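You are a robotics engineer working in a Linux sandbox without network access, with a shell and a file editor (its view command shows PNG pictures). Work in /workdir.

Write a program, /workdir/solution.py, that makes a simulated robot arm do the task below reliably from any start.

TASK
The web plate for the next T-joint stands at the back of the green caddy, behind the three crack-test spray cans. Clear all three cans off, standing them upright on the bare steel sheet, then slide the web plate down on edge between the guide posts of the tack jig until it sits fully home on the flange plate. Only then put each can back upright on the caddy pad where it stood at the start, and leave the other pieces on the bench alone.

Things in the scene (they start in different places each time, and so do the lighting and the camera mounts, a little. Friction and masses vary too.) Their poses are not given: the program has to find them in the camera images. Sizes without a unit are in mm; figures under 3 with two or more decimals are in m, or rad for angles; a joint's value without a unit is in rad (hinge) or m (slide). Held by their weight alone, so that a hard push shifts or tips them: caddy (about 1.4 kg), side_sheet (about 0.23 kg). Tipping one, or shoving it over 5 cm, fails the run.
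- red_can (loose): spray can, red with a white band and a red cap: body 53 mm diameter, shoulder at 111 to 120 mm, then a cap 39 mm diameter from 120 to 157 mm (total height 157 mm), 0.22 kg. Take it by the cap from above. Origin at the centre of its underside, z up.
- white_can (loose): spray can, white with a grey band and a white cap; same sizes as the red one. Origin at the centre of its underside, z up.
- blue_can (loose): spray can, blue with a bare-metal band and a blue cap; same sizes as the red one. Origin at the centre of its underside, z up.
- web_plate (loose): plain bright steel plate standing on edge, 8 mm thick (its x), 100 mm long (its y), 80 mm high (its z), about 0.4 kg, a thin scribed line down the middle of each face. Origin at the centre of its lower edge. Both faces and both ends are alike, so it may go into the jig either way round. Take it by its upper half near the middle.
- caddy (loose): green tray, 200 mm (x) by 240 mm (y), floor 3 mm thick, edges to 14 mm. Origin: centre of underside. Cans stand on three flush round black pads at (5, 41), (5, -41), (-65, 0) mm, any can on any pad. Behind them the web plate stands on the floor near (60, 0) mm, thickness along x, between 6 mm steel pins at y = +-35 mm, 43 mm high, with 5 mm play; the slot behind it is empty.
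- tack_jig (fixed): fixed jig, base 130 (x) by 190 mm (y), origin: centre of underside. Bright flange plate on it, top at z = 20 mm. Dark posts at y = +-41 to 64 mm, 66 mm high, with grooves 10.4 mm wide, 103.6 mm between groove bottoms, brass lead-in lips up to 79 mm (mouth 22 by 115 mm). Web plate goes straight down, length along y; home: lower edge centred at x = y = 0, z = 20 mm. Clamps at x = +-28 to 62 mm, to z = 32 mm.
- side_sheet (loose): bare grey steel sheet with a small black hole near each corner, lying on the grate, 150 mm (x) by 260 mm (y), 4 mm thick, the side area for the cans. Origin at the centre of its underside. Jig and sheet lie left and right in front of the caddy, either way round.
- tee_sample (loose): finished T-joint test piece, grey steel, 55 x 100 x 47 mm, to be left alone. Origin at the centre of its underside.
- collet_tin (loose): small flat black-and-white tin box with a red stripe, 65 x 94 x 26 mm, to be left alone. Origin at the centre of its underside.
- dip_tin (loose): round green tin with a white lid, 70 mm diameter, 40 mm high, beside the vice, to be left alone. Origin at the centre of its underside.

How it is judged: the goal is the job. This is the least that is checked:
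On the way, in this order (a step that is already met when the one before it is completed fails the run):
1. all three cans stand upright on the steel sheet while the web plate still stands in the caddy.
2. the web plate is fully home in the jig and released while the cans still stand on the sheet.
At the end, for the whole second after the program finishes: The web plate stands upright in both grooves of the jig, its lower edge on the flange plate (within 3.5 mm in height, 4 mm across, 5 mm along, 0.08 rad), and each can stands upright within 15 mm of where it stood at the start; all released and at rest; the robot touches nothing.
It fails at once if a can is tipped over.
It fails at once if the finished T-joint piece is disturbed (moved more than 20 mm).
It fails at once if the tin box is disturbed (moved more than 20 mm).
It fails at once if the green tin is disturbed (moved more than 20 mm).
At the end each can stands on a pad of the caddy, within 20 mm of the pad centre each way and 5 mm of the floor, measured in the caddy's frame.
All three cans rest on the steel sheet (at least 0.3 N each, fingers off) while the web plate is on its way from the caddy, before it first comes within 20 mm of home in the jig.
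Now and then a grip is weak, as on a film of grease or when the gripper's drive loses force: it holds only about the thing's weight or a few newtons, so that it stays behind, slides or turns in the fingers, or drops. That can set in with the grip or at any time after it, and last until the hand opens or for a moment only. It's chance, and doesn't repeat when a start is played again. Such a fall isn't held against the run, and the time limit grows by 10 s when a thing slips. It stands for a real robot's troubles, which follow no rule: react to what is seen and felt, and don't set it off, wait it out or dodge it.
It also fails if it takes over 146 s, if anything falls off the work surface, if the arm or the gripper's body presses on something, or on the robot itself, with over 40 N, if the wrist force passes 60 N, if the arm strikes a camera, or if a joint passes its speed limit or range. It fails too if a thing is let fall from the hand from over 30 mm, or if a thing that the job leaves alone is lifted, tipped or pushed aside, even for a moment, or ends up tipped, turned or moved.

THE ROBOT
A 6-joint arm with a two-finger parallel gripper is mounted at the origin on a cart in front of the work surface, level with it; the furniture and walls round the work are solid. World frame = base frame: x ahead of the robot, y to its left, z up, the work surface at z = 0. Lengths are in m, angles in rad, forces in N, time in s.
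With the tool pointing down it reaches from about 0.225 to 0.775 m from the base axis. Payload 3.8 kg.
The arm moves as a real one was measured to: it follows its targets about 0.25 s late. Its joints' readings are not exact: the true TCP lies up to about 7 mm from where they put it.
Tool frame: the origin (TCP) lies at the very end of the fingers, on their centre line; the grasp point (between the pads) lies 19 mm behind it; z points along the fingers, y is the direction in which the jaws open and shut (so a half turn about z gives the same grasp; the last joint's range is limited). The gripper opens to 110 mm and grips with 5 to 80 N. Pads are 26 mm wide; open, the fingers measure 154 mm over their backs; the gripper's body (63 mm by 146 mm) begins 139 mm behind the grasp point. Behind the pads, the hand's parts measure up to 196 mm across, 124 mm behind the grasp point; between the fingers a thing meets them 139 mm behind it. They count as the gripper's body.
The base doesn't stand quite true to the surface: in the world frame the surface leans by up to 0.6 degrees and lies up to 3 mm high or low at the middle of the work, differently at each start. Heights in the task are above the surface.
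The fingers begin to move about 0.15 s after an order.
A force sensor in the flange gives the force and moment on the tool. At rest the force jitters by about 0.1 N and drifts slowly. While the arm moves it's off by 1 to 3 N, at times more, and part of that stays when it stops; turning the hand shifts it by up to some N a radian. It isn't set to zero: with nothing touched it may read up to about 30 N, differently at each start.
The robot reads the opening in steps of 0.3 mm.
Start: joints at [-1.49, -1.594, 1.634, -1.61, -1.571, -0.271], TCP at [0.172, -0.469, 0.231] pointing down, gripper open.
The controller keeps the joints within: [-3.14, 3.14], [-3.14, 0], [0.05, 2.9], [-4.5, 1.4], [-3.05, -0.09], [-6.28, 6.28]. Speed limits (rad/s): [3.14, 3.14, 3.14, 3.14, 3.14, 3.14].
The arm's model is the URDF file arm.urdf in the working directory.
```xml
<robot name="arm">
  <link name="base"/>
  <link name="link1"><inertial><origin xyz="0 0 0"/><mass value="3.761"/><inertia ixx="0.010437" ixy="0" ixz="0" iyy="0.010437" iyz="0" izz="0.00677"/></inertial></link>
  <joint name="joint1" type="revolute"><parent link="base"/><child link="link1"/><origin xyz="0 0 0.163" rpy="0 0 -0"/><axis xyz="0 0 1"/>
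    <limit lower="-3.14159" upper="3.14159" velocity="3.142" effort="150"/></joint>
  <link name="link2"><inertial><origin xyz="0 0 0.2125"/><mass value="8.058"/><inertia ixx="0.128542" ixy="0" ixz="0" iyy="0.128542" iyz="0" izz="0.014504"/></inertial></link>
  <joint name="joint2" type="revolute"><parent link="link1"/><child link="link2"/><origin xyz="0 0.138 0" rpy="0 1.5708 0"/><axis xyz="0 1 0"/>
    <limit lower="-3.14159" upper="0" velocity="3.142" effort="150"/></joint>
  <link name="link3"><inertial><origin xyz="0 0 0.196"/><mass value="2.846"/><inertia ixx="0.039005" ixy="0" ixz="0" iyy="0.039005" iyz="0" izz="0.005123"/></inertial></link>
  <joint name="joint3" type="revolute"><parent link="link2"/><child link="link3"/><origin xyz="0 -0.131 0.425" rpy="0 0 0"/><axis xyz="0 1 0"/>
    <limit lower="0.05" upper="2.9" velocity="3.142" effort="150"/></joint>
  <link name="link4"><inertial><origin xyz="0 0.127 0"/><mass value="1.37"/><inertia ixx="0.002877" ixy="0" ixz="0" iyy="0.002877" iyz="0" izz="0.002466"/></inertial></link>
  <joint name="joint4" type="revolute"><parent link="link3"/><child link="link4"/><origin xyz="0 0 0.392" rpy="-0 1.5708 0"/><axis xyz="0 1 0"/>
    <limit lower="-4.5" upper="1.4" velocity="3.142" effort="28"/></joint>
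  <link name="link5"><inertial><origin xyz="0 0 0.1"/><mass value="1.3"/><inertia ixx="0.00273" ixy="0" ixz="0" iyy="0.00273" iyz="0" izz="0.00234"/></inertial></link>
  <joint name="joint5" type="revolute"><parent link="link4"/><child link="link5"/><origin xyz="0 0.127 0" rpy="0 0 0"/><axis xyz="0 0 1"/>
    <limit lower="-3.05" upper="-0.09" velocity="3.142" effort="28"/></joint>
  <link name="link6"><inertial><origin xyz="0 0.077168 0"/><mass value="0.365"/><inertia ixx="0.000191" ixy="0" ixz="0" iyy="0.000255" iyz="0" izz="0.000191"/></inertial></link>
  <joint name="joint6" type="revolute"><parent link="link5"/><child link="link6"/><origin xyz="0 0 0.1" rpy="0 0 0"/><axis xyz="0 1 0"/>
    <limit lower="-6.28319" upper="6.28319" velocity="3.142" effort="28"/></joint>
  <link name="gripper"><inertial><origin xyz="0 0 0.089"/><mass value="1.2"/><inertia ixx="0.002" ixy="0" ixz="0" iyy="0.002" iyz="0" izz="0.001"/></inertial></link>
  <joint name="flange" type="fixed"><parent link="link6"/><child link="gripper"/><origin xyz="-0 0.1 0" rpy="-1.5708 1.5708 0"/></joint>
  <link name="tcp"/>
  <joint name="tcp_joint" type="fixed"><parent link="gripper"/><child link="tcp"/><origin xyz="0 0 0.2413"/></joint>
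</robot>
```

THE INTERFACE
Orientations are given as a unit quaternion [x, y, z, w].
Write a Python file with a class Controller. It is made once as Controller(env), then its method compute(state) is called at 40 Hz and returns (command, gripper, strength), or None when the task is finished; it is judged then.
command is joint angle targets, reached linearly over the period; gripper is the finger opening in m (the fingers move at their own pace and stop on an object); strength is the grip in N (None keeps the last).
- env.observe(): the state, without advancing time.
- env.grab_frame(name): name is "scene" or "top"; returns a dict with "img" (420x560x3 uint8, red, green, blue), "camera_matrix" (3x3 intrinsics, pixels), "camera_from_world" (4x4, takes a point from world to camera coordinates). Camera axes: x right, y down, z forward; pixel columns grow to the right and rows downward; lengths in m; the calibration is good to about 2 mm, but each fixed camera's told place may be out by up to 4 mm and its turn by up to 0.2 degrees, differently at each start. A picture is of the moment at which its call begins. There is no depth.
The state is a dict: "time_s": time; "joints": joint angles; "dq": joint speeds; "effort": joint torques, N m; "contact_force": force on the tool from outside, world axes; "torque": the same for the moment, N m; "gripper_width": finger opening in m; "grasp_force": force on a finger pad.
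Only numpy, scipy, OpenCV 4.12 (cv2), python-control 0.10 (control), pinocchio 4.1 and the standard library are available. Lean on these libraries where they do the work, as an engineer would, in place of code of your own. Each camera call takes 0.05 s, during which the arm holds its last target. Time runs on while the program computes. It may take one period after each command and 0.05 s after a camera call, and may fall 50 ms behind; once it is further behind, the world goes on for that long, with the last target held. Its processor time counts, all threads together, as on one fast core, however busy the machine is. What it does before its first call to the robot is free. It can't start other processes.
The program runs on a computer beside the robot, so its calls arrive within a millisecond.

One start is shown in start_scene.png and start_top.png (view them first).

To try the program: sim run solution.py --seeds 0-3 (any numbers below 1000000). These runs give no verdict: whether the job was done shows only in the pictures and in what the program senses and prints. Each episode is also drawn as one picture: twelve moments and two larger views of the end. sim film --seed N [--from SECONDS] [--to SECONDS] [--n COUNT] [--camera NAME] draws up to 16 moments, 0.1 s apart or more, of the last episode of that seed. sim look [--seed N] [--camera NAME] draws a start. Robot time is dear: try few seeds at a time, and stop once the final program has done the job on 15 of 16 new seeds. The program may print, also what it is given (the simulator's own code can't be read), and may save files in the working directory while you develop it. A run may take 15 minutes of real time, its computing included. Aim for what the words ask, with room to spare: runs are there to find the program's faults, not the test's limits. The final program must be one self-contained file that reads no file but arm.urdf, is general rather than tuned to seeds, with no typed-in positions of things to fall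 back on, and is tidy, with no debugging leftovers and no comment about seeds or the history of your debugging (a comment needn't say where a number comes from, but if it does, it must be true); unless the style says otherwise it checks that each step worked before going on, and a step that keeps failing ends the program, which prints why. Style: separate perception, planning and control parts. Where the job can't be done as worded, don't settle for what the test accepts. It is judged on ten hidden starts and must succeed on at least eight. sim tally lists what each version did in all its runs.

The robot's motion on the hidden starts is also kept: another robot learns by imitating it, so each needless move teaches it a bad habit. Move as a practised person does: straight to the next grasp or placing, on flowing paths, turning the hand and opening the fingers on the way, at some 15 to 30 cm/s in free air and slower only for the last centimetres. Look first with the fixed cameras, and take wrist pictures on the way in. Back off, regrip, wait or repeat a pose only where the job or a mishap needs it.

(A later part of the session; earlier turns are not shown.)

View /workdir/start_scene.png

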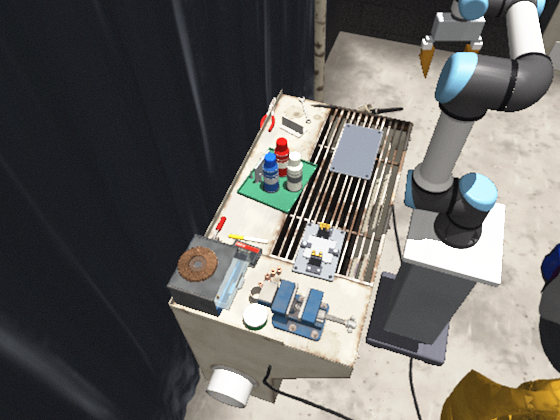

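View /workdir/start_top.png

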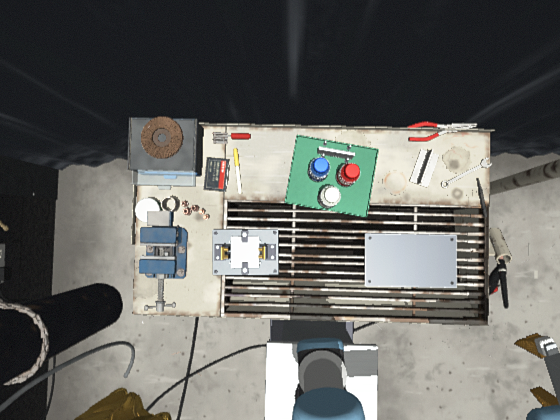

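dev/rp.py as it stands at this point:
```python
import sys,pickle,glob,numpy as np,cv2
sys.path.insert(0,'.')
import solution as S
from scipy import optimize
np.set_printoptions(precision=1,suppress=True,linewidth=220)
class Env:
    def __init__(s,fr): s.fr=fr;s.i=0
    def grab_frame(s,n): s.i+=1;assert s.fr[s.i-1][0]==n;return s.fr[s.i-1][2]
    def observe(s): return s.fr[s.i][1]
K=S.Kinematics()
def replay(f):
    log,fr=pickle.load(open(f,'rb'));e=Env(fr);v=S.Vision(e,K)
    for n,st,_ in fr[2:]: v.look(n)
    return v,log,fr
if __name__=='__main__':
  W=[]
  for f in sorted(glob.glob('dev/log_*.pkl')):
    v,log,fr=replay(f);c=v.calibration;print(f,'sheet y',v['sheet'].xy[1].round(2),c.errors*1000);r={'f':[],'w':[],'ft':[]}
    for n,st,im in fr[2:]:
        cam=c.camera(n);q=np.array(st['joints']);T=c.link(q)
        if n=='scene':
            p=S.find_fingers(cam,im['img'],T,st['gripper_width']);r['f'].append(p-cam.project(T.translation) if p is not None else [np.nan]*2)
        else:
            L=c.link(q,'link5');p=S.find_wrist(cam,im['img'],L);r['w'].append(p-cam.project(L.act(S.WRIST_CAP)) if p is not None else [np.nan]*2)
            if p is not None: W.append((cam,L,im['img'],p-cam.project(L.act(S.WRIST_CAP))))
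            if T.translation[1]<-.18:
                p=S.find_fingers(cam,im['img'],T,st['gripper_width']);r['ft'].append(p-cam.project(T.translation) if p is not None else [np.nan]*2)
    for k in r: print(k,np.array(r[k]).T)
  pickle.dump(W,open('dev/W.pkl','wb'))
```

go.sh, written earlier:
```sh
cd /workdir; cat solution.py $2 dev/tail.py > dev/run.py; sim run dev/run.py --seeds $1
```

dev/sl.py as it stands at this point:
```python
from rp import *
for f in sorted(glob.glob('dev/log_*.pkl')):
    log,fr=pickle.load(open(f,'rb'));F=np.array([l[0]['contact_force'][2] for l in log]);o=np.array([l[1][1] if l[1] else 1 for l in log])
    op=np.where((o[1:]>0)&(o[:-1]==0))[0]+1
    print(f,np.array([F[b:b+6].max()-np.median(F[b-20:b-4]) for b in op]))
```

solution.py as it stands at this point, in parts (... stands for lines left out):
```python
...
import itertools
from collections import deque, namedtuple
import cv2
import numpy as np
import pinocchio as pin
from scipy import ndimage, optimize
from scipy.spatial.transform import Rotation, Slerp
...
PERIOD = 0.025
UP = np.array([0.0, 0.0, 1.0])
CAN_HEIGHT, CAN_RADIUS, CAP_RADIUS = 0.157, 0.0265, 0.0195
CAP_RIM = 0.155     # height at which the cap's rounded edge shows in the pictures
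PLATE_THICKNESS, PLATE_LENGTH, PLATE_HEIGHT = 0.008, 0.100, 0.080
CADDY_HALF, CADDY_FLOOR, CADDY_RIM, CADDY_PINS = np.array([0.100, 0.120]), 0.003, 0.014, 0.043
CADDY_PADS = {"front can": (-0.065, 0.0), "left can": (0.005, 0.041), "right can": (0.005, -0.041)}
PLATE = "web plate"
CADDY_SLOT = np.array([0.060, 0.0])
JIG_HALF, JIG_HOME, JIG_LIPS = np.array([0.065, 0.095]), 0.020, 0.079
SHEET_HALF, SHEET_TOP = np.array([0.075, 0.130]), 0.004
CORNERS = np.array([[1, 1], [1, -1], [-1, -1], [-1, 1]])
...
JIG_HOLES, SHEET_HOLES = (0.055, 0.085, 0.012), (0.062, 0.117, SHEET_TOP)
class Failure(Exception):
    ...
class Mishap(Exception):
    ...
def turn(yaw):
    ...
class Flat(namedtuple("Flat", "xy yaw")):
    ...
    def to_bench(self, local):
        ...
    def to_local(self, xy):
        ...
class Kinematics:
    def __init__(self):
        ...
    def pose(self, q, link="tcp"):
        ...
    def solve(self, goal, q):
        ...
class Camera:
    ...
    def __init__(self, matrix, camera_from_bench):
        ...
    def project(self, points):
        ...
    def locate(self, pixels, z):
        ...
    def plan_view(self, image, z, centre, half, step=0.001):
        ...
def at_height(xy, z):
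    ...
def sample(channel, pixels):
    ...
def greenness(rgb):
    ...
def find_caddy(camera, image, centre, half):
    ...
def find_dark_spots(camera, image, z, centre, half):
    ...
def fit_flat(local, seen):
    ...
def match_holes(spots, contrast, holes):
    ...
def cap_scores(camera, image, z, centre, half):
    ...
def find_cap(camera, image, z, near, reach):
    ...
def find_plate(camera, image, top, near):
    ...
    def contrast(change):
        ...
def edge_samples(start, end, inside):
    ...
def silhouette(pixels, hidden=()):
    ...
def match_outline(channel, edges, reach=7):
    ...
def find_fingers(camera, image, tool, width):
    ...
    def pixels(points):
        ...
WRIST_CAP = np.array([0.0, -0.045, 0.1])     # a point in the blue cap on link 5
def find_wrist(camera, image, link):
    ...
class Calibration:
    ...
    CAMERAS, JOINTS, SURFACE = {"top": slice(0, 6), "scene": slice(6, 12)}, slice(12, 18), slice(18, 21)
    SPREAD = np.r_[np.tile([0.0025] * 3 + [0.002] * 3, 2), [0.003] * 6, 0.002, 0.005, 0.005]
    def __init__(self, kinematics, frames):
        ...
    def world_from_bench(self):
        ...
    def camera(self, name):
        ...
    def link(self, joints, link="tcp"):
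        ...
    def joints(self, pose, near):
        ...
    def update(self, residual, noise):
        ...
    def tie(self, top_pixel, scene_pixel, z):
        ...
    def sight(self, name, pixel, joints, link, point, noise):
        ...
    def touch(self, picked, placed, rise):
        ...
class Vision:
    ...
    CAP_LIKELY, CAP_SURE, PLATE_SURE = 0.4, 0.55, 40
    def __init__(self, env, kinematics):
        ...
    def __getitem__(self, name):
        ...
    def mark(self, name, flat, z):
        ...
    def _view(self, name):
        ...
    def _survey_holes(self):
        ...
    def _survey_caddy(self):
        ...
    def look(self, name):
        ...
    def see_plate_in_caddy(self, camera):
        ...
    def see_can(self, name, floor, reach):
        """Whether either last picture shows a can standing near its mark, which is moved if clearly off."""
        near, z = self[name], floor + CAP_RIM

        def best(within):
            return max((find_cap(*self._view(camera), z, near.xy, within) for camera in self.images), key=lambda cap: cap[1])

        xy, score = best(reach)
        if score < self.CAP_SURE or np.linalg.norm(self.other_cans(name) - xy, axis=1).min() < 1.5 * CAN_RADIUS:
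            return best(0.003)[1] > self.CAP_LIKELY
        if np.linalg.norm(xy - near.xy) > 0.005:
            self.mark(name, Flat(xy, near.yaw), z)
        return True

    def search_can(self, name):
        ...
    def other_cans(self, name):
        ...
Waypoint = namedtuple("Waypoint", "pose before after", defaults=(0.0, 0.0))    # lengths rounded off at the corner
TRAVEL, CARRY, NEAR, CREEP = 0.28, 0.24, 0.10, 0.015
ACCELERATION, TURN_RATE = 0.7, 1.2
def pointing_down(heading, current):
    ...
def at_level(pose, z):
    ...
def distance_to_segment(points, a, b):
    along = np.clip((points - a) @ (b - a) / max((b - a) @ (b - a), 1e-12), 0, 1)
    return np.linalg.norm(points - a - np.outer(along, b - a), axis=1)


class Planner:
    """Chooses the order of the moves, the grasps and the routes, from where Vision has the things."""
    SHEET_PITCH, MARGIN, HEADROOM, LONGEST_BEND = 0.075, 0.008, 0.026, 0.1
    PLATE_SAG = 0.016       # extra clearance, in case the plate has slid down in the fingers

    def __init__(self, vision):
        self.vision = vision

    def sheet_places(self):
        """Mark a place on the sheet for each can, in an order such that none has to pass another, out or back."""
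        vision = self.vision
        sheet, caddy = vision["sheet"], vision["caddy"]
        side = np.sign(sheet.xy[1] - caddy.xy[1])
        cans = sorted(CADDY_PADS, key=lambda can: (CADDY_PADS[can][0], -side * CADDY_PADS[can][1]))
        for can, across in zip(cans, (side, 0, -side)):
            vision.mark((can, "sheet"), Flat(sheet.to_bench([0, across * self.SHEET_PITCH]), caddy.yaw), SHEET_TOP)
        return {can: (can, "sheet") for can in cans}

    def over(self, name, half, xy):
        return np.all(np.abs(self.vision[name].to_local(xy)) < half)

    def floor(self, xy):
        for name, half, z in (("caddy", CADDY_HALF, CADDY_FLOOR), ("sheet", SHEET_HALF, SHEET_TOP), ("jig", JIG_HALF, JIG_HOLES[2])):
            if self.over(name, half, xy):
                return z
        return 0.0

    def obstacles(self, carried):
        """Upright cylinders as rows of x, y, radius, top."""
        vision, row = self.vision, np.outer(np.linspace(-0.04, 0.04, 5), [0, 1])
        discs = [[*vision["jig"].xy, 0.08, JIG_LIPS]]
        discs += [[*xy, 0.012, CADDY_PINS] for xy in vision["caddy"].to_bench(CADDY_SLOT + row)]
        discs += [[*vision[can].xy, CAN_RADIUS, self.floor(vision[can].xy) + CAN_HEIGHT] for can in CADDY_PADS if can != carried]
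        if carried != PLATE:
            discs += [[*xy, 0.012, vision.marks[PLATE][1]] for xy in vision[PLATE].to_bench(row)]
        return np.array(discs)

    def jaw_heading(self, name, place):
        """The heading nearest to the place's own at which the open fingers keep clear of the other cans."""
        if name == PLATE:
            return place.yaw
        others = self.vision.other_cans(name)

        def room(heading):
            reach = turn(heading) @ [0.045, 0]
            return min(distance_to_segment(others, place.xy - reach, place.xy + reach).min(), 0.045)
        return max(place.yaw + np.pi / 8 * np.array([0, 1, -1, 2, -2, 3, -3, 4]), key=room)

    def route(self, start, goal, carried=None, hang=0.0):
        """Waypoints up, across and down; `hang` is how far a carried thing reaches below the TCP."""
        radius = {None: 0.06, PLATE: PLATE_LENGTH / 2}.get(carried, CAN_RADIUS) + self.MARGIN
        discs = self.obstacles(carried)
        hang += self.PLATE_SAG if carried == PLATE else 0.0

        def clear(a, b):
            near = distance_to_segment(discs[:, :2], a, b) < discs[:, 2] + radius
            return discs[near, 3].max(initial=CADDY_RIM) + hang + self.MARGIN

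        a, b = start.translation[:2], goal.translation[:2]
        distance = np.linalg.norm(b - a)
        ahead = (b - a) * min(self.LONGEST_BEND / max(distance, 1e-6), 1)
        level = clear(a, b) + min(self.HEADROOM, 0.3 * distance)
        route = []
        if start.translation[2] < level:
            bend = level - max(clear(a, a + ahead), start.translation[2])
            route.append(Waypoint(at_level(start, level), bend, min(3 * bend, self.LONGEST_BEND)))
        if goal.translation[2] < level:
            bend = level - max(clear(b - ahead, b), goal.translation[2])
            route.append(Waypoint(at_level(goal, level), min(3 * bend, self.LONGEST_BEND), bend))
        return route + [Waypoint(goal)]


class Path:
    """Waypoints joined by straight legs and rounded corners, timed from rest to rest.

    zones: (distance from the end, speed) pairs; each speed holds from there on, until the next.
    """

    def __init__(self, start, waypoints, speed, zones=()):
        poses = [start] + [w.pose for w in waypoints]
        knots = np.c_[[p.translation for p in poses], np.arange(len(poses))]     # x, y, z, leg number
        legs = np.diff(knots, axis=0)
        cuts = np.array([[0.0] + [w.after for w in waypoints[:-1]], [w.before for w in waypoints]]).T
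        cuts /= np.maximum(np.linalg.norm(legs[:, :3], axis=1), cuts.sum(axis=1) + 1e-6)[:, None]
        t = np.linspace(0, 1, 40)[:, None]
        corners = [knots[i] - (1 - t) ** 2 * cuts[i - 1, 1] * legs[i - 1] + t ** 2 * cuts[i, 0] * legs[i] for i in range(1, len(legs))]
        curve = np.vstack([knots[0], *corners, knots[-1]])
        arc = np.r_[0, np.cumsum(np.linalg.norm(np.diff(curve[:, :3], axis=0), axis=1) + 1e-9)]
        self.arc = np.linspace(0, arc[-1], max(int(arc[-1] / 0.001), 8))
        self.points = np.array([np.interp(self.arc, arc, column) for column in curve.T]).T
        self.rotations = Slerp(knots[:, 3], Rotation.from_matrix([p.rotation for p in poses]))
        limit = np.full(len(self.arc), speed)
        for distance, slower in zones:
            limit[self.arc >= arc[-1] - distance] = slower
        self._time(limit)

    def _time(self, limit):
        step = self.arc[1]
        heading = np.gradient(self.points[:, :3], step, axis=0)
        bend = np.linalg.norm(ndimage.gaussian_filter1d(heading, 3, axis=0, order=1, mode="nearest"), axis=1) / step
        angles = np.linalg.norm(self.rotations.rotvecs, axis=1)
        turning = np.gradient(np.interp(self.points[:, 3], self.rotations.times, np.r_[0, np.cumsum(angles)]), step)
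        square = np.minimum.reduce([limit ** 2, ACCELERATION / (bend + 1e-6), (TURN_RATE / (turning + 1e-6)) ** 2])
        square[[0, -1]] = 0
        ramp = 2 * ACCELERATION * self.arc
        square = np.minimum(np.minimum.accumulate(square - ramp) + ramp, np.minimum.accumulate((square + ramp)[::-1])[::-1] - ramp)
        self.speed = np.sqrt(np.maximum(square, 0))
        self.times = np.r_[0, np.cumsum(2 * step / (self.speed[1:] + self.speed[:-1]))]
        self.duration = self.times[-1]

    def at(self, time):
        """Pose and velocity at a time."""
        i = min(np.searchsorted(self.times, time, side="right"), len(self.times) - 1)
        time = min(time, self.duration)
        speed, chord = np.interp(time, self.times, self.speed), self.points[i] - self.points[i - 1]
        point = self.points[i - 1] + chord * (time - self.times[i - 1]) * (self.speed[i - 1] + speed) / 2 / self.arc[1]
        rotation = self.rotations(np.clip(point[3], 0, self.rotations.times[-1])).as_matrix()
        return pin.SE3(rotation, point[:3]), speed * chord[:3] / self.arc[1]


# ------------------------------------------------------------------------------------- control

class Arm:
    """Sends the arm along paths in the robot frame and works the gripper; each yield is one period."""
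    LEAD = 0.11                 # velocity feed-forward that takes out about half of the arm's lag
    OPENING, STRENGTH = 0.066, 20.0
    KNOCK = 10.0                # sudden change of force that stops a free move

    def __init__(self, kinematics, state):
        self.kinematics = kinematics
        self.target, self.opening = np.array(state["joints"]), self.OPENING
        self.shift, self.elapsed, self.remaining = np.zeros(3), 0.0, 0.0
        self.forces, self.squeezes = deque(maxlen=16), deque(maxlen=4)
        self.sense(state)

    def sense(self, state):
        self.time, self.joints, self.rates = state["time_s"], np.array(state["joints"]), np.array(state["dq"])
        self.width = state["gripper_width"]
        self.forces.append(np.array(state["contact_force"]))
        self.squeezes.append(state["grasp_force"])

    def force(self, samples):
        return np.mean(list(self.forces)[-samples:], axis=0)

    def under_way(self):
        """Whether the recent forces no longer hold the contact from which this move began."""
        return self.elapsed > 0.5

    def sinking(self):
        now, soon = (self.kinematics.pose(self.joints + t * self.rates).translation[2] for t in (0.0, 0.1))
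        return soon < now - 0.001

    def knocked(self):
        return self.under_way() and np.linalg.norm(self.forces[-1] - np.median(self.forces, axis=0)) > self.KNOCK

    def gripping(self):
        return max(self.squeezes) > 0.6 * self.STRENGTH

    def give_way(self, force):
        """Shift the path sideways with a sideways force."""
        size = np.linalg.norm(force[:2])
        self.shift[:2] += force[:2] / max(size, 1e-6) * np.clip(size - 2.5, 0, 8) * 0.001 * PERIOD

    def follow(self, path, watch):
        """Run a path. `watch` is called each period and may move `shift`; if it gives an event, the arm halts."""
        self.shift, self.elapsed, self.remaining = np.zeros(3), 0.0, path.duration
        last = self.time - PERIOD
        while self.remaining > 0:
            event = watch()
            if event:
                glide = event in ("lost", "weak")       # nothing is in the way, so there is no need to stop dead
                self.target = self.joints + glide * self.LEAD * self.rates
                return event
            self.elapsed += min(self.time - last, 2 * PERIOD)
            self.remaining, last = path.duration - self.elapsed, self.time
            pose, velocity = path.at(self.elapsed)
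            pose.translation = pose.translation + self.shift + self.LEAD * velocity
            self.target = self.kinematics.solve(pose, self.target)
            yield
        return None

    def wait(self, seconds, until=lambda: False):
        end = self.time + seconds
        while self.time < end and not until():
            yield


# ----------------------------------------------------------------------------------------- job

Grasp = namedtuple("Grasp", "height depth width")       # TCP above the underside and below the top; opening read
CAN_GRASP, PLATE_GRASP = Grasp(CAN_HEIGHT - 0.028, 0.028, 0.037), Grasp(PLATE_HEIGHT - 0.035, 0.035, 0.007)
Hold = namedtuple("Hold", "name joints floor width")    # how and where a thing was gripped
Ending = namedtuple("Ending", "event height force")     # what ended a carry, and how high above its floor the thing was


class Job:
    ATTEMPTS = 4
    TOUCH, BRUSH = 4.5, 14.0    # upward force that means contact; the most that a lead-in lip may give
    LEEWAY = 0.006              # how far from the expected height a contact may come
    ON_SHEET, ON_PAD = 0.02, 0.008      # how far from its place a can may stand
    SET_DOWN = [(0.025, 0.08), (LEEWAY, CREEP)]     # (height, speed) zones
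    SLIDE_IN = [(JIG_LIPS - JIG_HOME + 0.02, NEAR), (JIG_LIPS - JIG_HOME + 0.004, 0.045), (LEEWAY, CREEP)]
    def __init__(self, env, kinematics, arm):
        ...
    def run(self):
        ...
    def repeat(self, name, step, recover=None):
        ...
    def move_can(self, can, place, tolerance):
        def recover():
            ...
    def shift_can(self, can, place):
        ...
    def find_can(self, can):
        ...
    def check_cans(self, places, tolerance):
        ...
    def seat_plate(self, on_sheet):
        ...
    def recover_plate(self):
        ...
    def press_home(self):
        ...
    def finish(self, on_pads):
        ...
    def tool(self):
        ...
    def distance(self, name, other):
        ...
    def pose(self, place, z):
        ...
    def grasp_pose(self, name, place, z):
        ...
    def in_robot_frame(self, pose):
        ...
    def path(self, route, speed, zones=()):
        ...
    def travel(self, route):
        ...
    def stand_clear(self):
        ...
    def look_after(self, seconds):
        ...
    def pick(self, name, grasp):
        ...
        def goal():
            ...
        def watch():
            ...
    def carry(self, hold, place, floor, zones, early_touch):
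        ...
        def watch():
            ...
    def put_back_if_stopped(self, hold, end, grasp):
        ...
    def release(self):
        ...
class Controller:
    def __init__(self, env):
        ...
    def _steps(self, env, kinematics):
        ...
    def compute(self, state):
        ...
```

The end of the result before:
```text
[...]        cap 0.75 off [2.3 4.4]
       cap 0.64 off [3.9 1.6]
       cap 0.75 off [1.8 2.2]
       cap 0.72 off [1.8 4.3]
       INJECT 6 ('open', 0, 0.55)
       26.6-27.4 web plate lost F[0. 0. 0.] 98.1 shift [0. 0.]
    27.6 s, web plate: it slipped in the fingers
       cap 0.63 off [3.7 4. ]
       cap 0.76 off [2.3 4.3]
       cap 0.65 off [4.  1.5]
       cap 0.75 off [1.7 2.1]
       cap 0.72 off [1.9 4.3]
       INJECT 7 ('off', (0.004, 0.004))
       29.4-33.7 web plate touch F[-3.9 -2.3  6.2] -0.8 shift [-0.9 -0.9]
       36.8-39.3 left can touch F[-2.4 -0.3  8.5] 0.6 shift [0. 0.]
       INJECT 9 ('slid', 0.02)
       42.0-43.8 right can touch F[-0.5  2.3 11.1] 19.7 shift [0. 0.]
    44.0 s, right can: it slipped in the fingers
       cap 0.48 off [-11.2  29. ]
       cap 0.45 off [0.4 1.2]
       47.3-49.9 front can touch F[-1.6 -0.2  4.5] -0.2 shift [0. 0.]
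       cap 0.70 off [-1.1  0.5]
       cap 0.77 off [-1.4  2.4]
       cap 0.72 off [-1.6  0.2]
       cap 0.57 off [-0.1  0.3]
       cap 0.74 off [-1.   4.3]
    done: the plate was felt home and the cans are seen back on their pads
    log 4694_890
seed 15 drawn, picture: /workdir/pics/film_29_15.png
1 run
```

```bash
cd /workdir; cat > dev/cb.py <<'E'
from rp import *
A=[]
for f in sorted(glob.glob('dev/log_*.pkl')):
    v,log,fr=replay(f);c=v.calibration
    a=[1000*(S.find_cap(c.camera('scene'),fr[1][2]['img'],.158,v[n,'start'].xy,.008)[0]-v[n,'start'].xy) for n in S.CADDY_PADS]
    b=[1000*(S.find_cap(c.camera('top'),fr[0][2]['img'],.158,v[n,'start'].xy,.008)[0]-v[n,'start'].xy) for n in S.CADDY_PADS]
    o=np.array([l[1][1] if l[1] else 1 for l in log]);op=np.where((o[1:]>0)&(o[:-1]==0))[0]+1;cl=np.where((o[1:]==0)&(o[:-1]>0))[0]+1
    t=log[cl[3]][0]['time_s'];F={x[0]:x[2]['img'] for x in fr if t<x[1]['time_s']<t+.4};r=[]
    for k in range(3):
        p=c.link(log[op[k]][0]['joints']).translation[:2];q=c.link(log[cl[k]+3][1][0]).translation[:2]
        g=min((v[n,'start'].xy-q for n in S.CADDY_PADS),key=np.linalg.norm)
        r.append(np.r_[1000*g,np.ravel([(lambda x:1000*(x[0]-p) if x[1]>.55 else [np.nan]*2)(S.find_cap(c.camera(n),F[n],.159,p,.01)) for n in('top','scene')])])
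    print(f[8:],'%.2f'%v['sheet'].xy[1],'start scene',np.ravel(a),'grasp,top,scene',*r)
E
python dev/cb.py
```

```text
4632_1136.pkl -0.25 start scene [-1.2 -0.4 -0.3  0.2 -0.2  0.2] grasp,top,scene [ 0.4 -0.7  2.1  0.3  1.7 -0.5] [ 0.1 -0.4  1.5  0.   2.2 -0.7] [ 0.  -0.3  nan  nan  0.8  0.6]
4660_1132.pkl -0.23 start scene [-0.4  1.3 -0.5 -1.5  0.6 -0.1] grasp,top,scene [ 0.7 -0.4  2.   0.9  1.6  0.5] [ 0.5 -0.1  2.7  2.8  1.4  1.8] [ 0.3 -0.1  nan  nan  1.3  0.8]
4662_1176.pkl 0.24 start scene [-0.2  0.1  0.3  1.3 -0.7  0.9] grasp,top,scene [ 1.5 -1.4  1.9 -3.   0.5 -1.9] [ 0.2 -0.2 -0.3  1.2  0.9  1.2] [ 0.2 -0.1  0.4  0.1  0.4  0.2]
4694_890.pkl -0.23 start scene [-0.9  1.3 -0.5  2.3  0.4 -0.3] grasp,top,scene [-0.2 -1.4  nan  nan  nan  nan] [48.8 87.9  nan  nan  nan  nan] [0.7 1.6 2.9 3.1 1.4 4.2]
4696_1028.pkl 0.24 start scene [-0.   1.8  0.1  0.4  0.3  0.7] grasp,top,scene [ 1.1  0.8  1.3 -0.2  2.1 -0.6] [ 0.6 -0.1  0.4 -0.1  1.1  0.1] [ 0.5 -0.3  2.7 -1.1  0.8  0.5]
4730_1231.pkl -0.24 start scene [-0.8  0.7  0.5  0.6  0.2  2.2] grasp,top,scene [-0.  -1.7  3.  -0.1  1.4 -1. ] [ 0.1 -0.5  2.5  1.2  2.5  1.7] [ 0.  -0.4  2.   0.9  1.3  0.6]
4749_1136.pkl 0.24 start scene [-1.7  1.  -0.3  0.9 -0.5 -0.4] grasp,top,scene [-0.4 -0.1 -0.3 -0.7  0.  -0.8] [-0.2  0.   0.6 -0.3  0.5 -0.4] [-0.1  0.   0.1 -0.9  0.2 -0.8]
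4759_995.pkl -0.23 start scene [-1.3  0.3 -0.1  1.  -0.8  0.5] grasp,top,scene [ 0.2 -1.2  0.9 -1.7 -0.2 -0.3] [ 0.2 -0.7 -0.1  0.   nan  nan] [ 0.5 -0.5  nan  nan  0.7  2.3]
4802_1045.pkl -0.23 start scene [-0.8  0.6  0.5  1.   1.5  0.4] grasp,top,scene [ 0.8 -0.8  1.6  2.5  1.2  2.2] [ 0.6 -1.1  nan  nan  2.6  2.4] [ 0.9 -0.7  nan  nan  0.9  1.3]
4878_930.pkl -0.25 start scene [-0.7  0.7  0.4 -0.7 -0.7  2.5] grasp,top,scene [ 0.4  0.1  2.7  1.   1.6 -0.3] [ 0.3 -0.2  1.8  0.3  1.9  1.7] [ 0.4 -0.2  nan  nan  1.2 -2. ]
4893_1146.pkl 0.23 start scene [-1.1  0.8 -1.1 -0.1 -0.3  0.2] grasp,top,scene [ 2.2 -1.1 -0.2 -2.1  0.7 -1. ] [ 0.2  0.2 -0.4 -0.  -0.1 -0.3] [ 0.1  0.  -1.  -0.8  0.5 -1.4]
4912_1068.pkl -0.23 start scene [-1.2  1.9 -1.5  0.4 -0.4  2.1] grasp,top,scene [0.  0.1 nan nan 1.6 2. ] [ 0.2 -0.2  1.3  2.1  0.7  1.1] [ 0.1 -0.1  nan  nan  0.7  0. ]
4918_1195.pkl 0.23 start scene [-1.2  2.1 -0.1 -0.2 -0.2 -0.4] grasp,top,scene [ 0.6 -0.1  1.2  0.5  1.4 -0.1] [ 0.  -0.   0.3  0.2  1.2  0. ] [ 0.1 -0.2  nan  nan  0.5 -0.7]
5010_962.pkl -0.25 start scene [-1.3  0.8 -0.4  0.7 -0.6  1.8] grasp,top,scene [ 0.4 -0.3  1.4  1.6  0.8  0.3] [ 0.3 -0.5  1.7  1.1  1.5  2.9] [ 0.2 -0.3  1.8  1.3  1.1  0.9]
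5035_1164.pkl 0.24 start scene [-0.7  2.8  1.1  1.4 -0.3  1. ] grasp,top,scene [1.2 0.3 1.6 3.  1.8 2.7] [0.2 0.1 1.3 1.4 1.8 1.6] [ 0.4 -0.   0.8  2.   0.8 -0.3]
5050_1163.pkl -0.24 start scene [-1.6  1.8 -1.   0.5 -1.   2.4] grasp,top,scene [ 0.5 -0.2  2.2  1.7  2.   1.4] [ 0.3 -0.2  1.7  0.1  0.9 -0.5] [ 0.1  0.   1.9 -0.5  1.3 -1.1]
```

```bash
cd /workdir; sed -i 's/if np.linalg.norm(xy - near.xy) > 0.005:/if np.linalg.norm(xy - near.xy) > 0.006:/; s/ON_SHEET, ON_PAD = 0.02, 0.008 /ON_SHEET, ON_PAD = 0.02, 0.009 /' solution.py
sed -i 's/(r\[1\]>.4)/(r[1]>.5)/' dev/tail.py
(echo "PLAN={0:('open',1.15,1.35),4:('slid',.022),6:('off',(0,-.013))}"; cat dev/inj.py) > dev/i1.py; sh dev/go.sh 16 dev/i1.py
(echo "PLAN={3:('off',(.013,0)),5:('off',(0,.0065)),6:('open',3.3,3.5)}"; cat dev/inj.py) > dev/i1.py; sh dev/go.sh 17 dev/i1.py
```

```text
seed 16: ran (9.55 s, 0.15 s of it while the program computed)
  peaks (forces smoothed over 0.04 s; joint_speed as a share of its limit): {'wrist_N': 3.8, 'joint_speed': 0.29}
  printed:
       INJECT 0 ('open', 1.15, 1.35)
       3.5-5.1 front can lost F[0. 0. 0.] 43.4 shift [0. 0.]
    5.4 s, front can: it slipped in the fingers
    stopped: the front can is not to be seen standing anywhere
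    log 4704_1154
seed 16 drawn, picture: /workdir/pics/film_30_16.png
1 run
seed 17: ran (53.23 s)
  peaks (forces smoothed over 0.04 s; joint_speed as a share of its limit): {'wrist_N': 38.3, 'joint_speed': 0.26}
  printed:
       3.4-6.0 front can touch F[1.9 1.5 8.7] -1.4 shift [0. 0.]
       8.8-11.2 right can touch F[1.3 1.5 6.6] -0.8 shift [0. 0.]
       14.0-16.5 left can touch F[0.9 0.2 4.9] -0.4 shift [0. 0.]
       cap 0.66 off [2.3 1.8]
       cap 0.70 off [2.3 2.6]
       cap 0.80 off [ 0.9 -0. ]
       cap 0.77 off [0.4 0.5]
       INJECT 3 ('off', (0.013, 0))
       19.6-22.4 web plate touch F[-1.  -2.3 24.3] 56.8 shift [0. 0.]
       22.4-26.7 web plate touch F[-1.6  1.3  7.5] -0.9 shift [0. 0.]
    26.9 s, web plate: something was in its way
       cap 0.66 off [2.3 1.7]
       cap 0.70 off [2.2 2.7]
       cap 0.80 off [0.8 0.1]
       cap 0.78 off [0.3 0.5]
       INJECT 5 ('off', (0, 0.0065))
       28.7-31.9 web plate touch F[  1.5 -17.7  17. ] 45.4 shift [ 0.2 -1.1]
       INJECT 6 ('open', 3.3, 3.5)
       31.9-34.4 web plate touch F[-0.4 -2.1  5.4] -0.6 shift [0. 0.]
       37.5-39.9 left can touch F[-2.6 -1.3  4.9] 0.7 shift [-0. -0.]
       42.7-45.1 right can touch F[-2.8 -0.2  9.3] 0.4 shift [-0. -0.]
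       47.9-50.4 front can touch F[-3.  -1.2  9.1] 0.2 shift [-0. -0.]
       cap 0.74 off [-1.2 -0.3]
       cap 0.83 off [-0.3  0.5]
       cap 0.73 off [-1.6  0.1]
       cap 0.75 off [-1.2  1.3]
       cap 0.60 off [1.4 6.1]
       cap 0.76 off [-1.3  2.5]
    done: the plate was felt home and the cans are seen back on their pads
    log 4882_1113
seed 17 drawn, picture: /workdir/pics/film_31_17.png
1 run
```

```bash
cd /workdir; cat > dev/lf.py <<'E'
import pickle,sys,cv2,numpy as np
log,fr=pickle.load(open(f'dev/log_{sys.argv[1]}.pkl','rb'));idx=[int(a) for a in sys.argv[2:]]
ims=[cv2.resize(fr[i][2]['img'][90:330,190:490],None,fx=3,fy=3,interpolation=cv2.INTER_CUBIC) for i in idx]
cv2.imwrite('dev/a.png',np.vstack([np.hstack(ims[i:i+2]) for i in range(0,len(ims),2)])[...,::-1])
E
python dev/lf.py 4704_1154 -4 -3 -2 -1; sim film --seed 16 --from 4.6 --to 6.1 --n 16
```

View /workdir/dev/a.png

```text
picture: /workdir/pics/part_1_16.png
```

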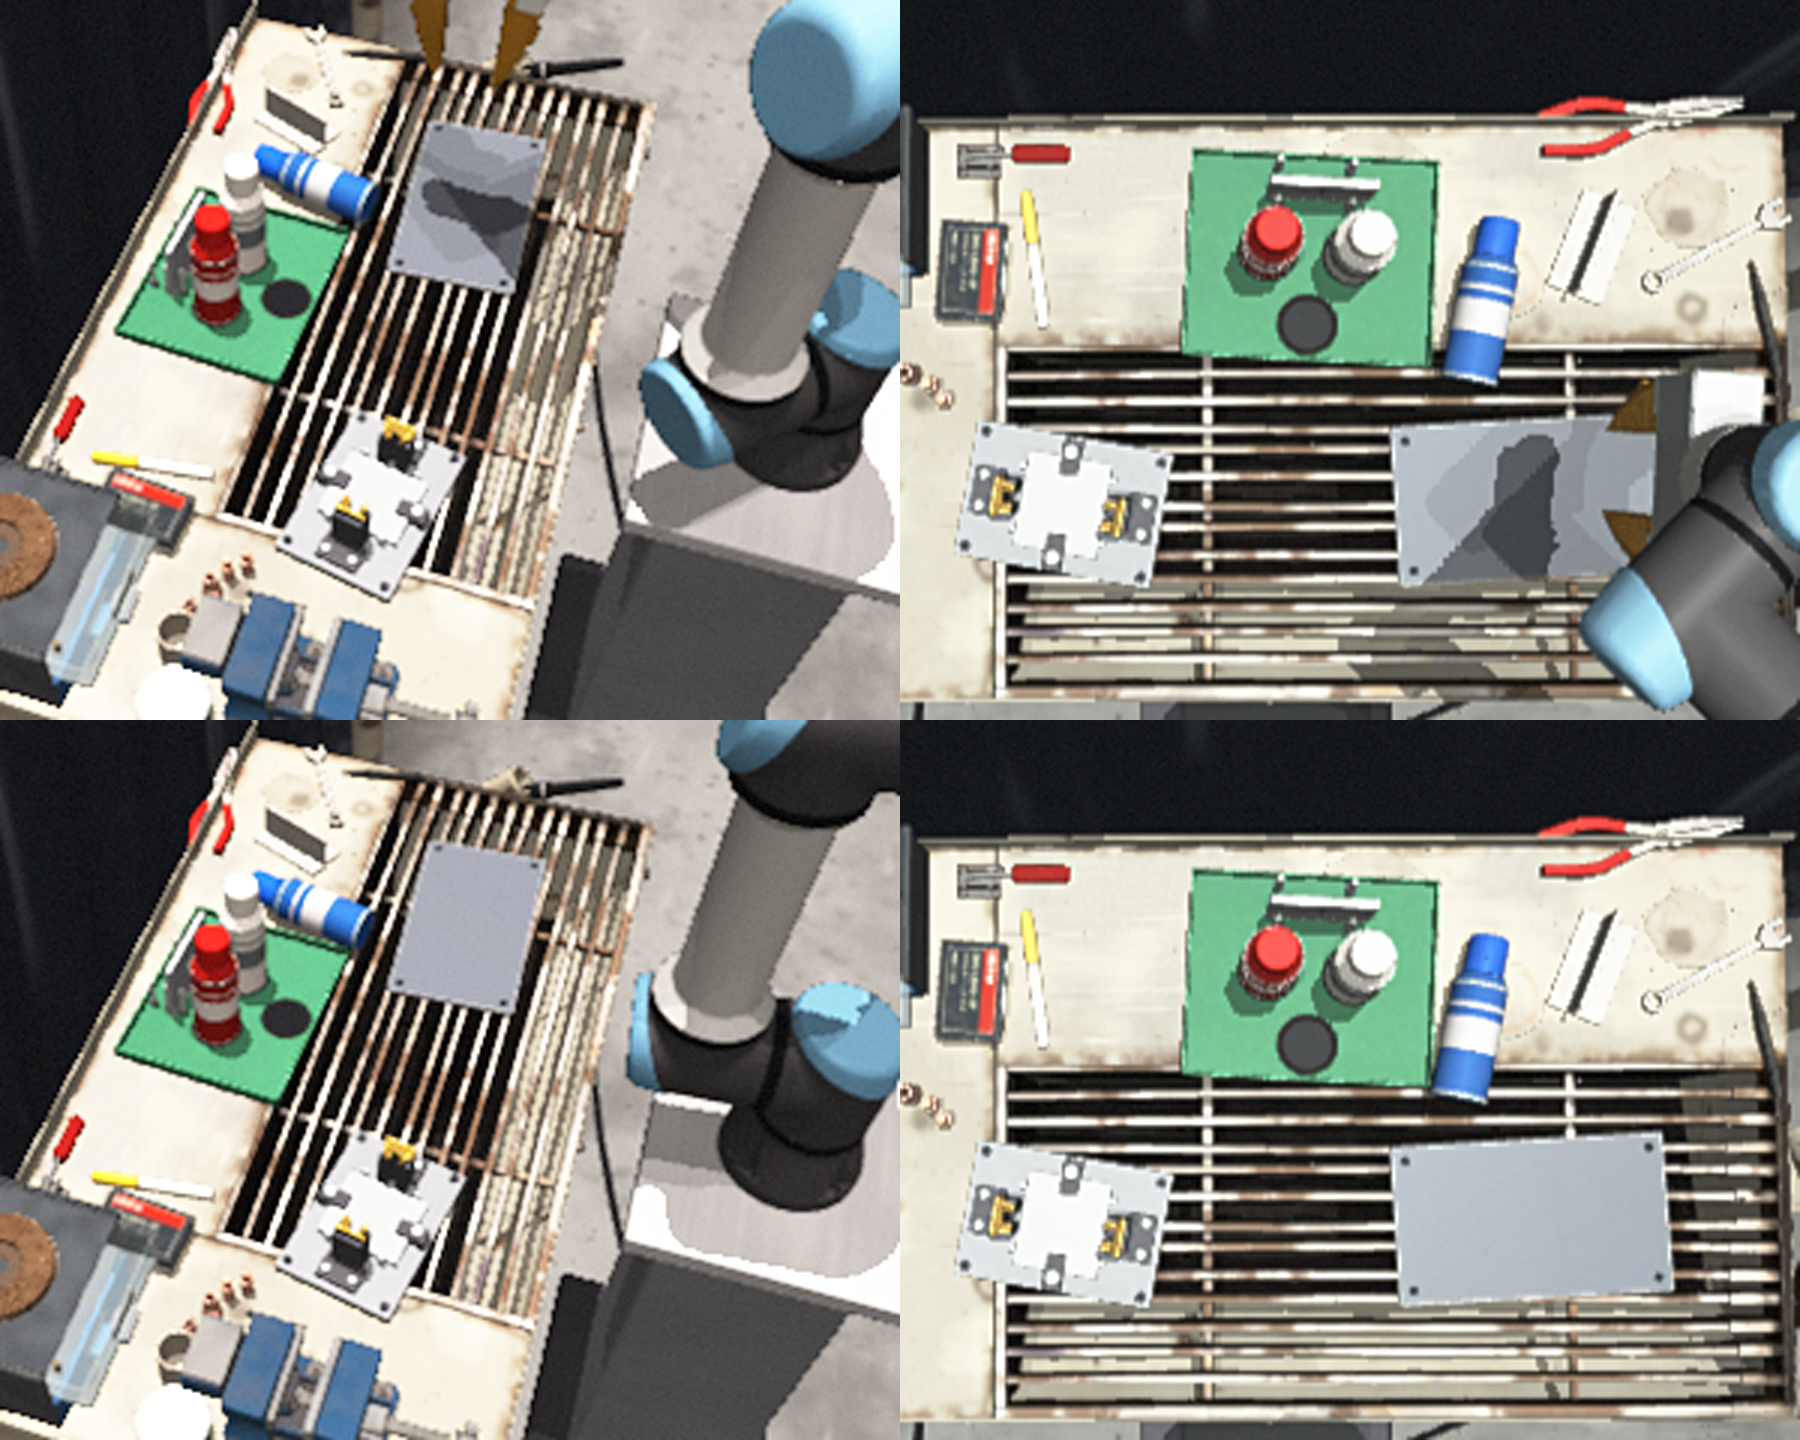

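```bash
cd /workdir; (echo "PLAN={2:('open',.75,.95),4:('slid',.022),6:('off',(0,-.013))}"; cat dev/inj.py) > dev/i1.py; sh dev/go.sh 16 dev/i1.py
(echo "PLAN={0:('open',.85,1.05),4:('open',2.9,3.2)}"; cat dev/inj.py) > dev/i1.py; sh dev/go.sh 7 dev/i1.py
```

```text
seed 16: ran (20.28 s, 0.11 s of it while the program computed)
  peaks (forces smoothed over 0.04 s; joint_speed as a share of its limit): {'wrist_N': 15.75, 'joint_speed': 0.28}
  printed:
       3.5-6.0 front can touch F[1.5 1.4 9.7] 1.6 shift [0. 0.]
       8.8-11.2 right can touch F[1.4 1.8 7.8] -0.1 shift [0. 0.]
       INJECT 2 ('open', 0.75, 0.95)
       14.1-15.2 left can lost F[0. 0. 0.] 44.5 shift [0. 0.]
    15.5 s, left can: it slipped in the fingers
    stopped: the left can is not to be seen standing anywhere
    log 4704_1154
seed 16 drawn, picture: /workdir/pics/film_32_16.png
1 run
seed 7: ran (10.92 s, 0.17 s of it while the program computed)
  peaks (forces smoothed over 0.04 s; joint_speed as a share of its limit): {'wrist_N': 3.08, 'joint_speed': 0.32}
  printed:
       INJECT 0 ('open', 0.85, 1.05)
       3.7-5.0 front can lost F[0. 0. 0.] 44.1 shift [0. 0.]
    5.3 s, front can: it slipped in the fingers
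    stopped: the front can is not to be seen standing anywhere
    log 4893_1146
seed 7 drawn, picture: /workdir/pics/film_33_7.png
1 run
```

```bash
cd /workdir; python dev/lf.py 4704_1154 -2 -1; cp dev/a.png dev/c.png; python dev/lf.py 4893_1146 -2 -1; python -c "
import cv2,numpy as np
cv2.imwrite('dev/a.png',np.vstack([cv2.imread('dev/c.png'),cv2.imread('dev/a.png')]))"; sim film --seed 7 --from 4.6 --to 6.1 --n 16
```

View /workdir/dev/a.png

View /workdir/pics/part_2_7.png

```text
picture: /workdir/pics/part_2_7.png
```

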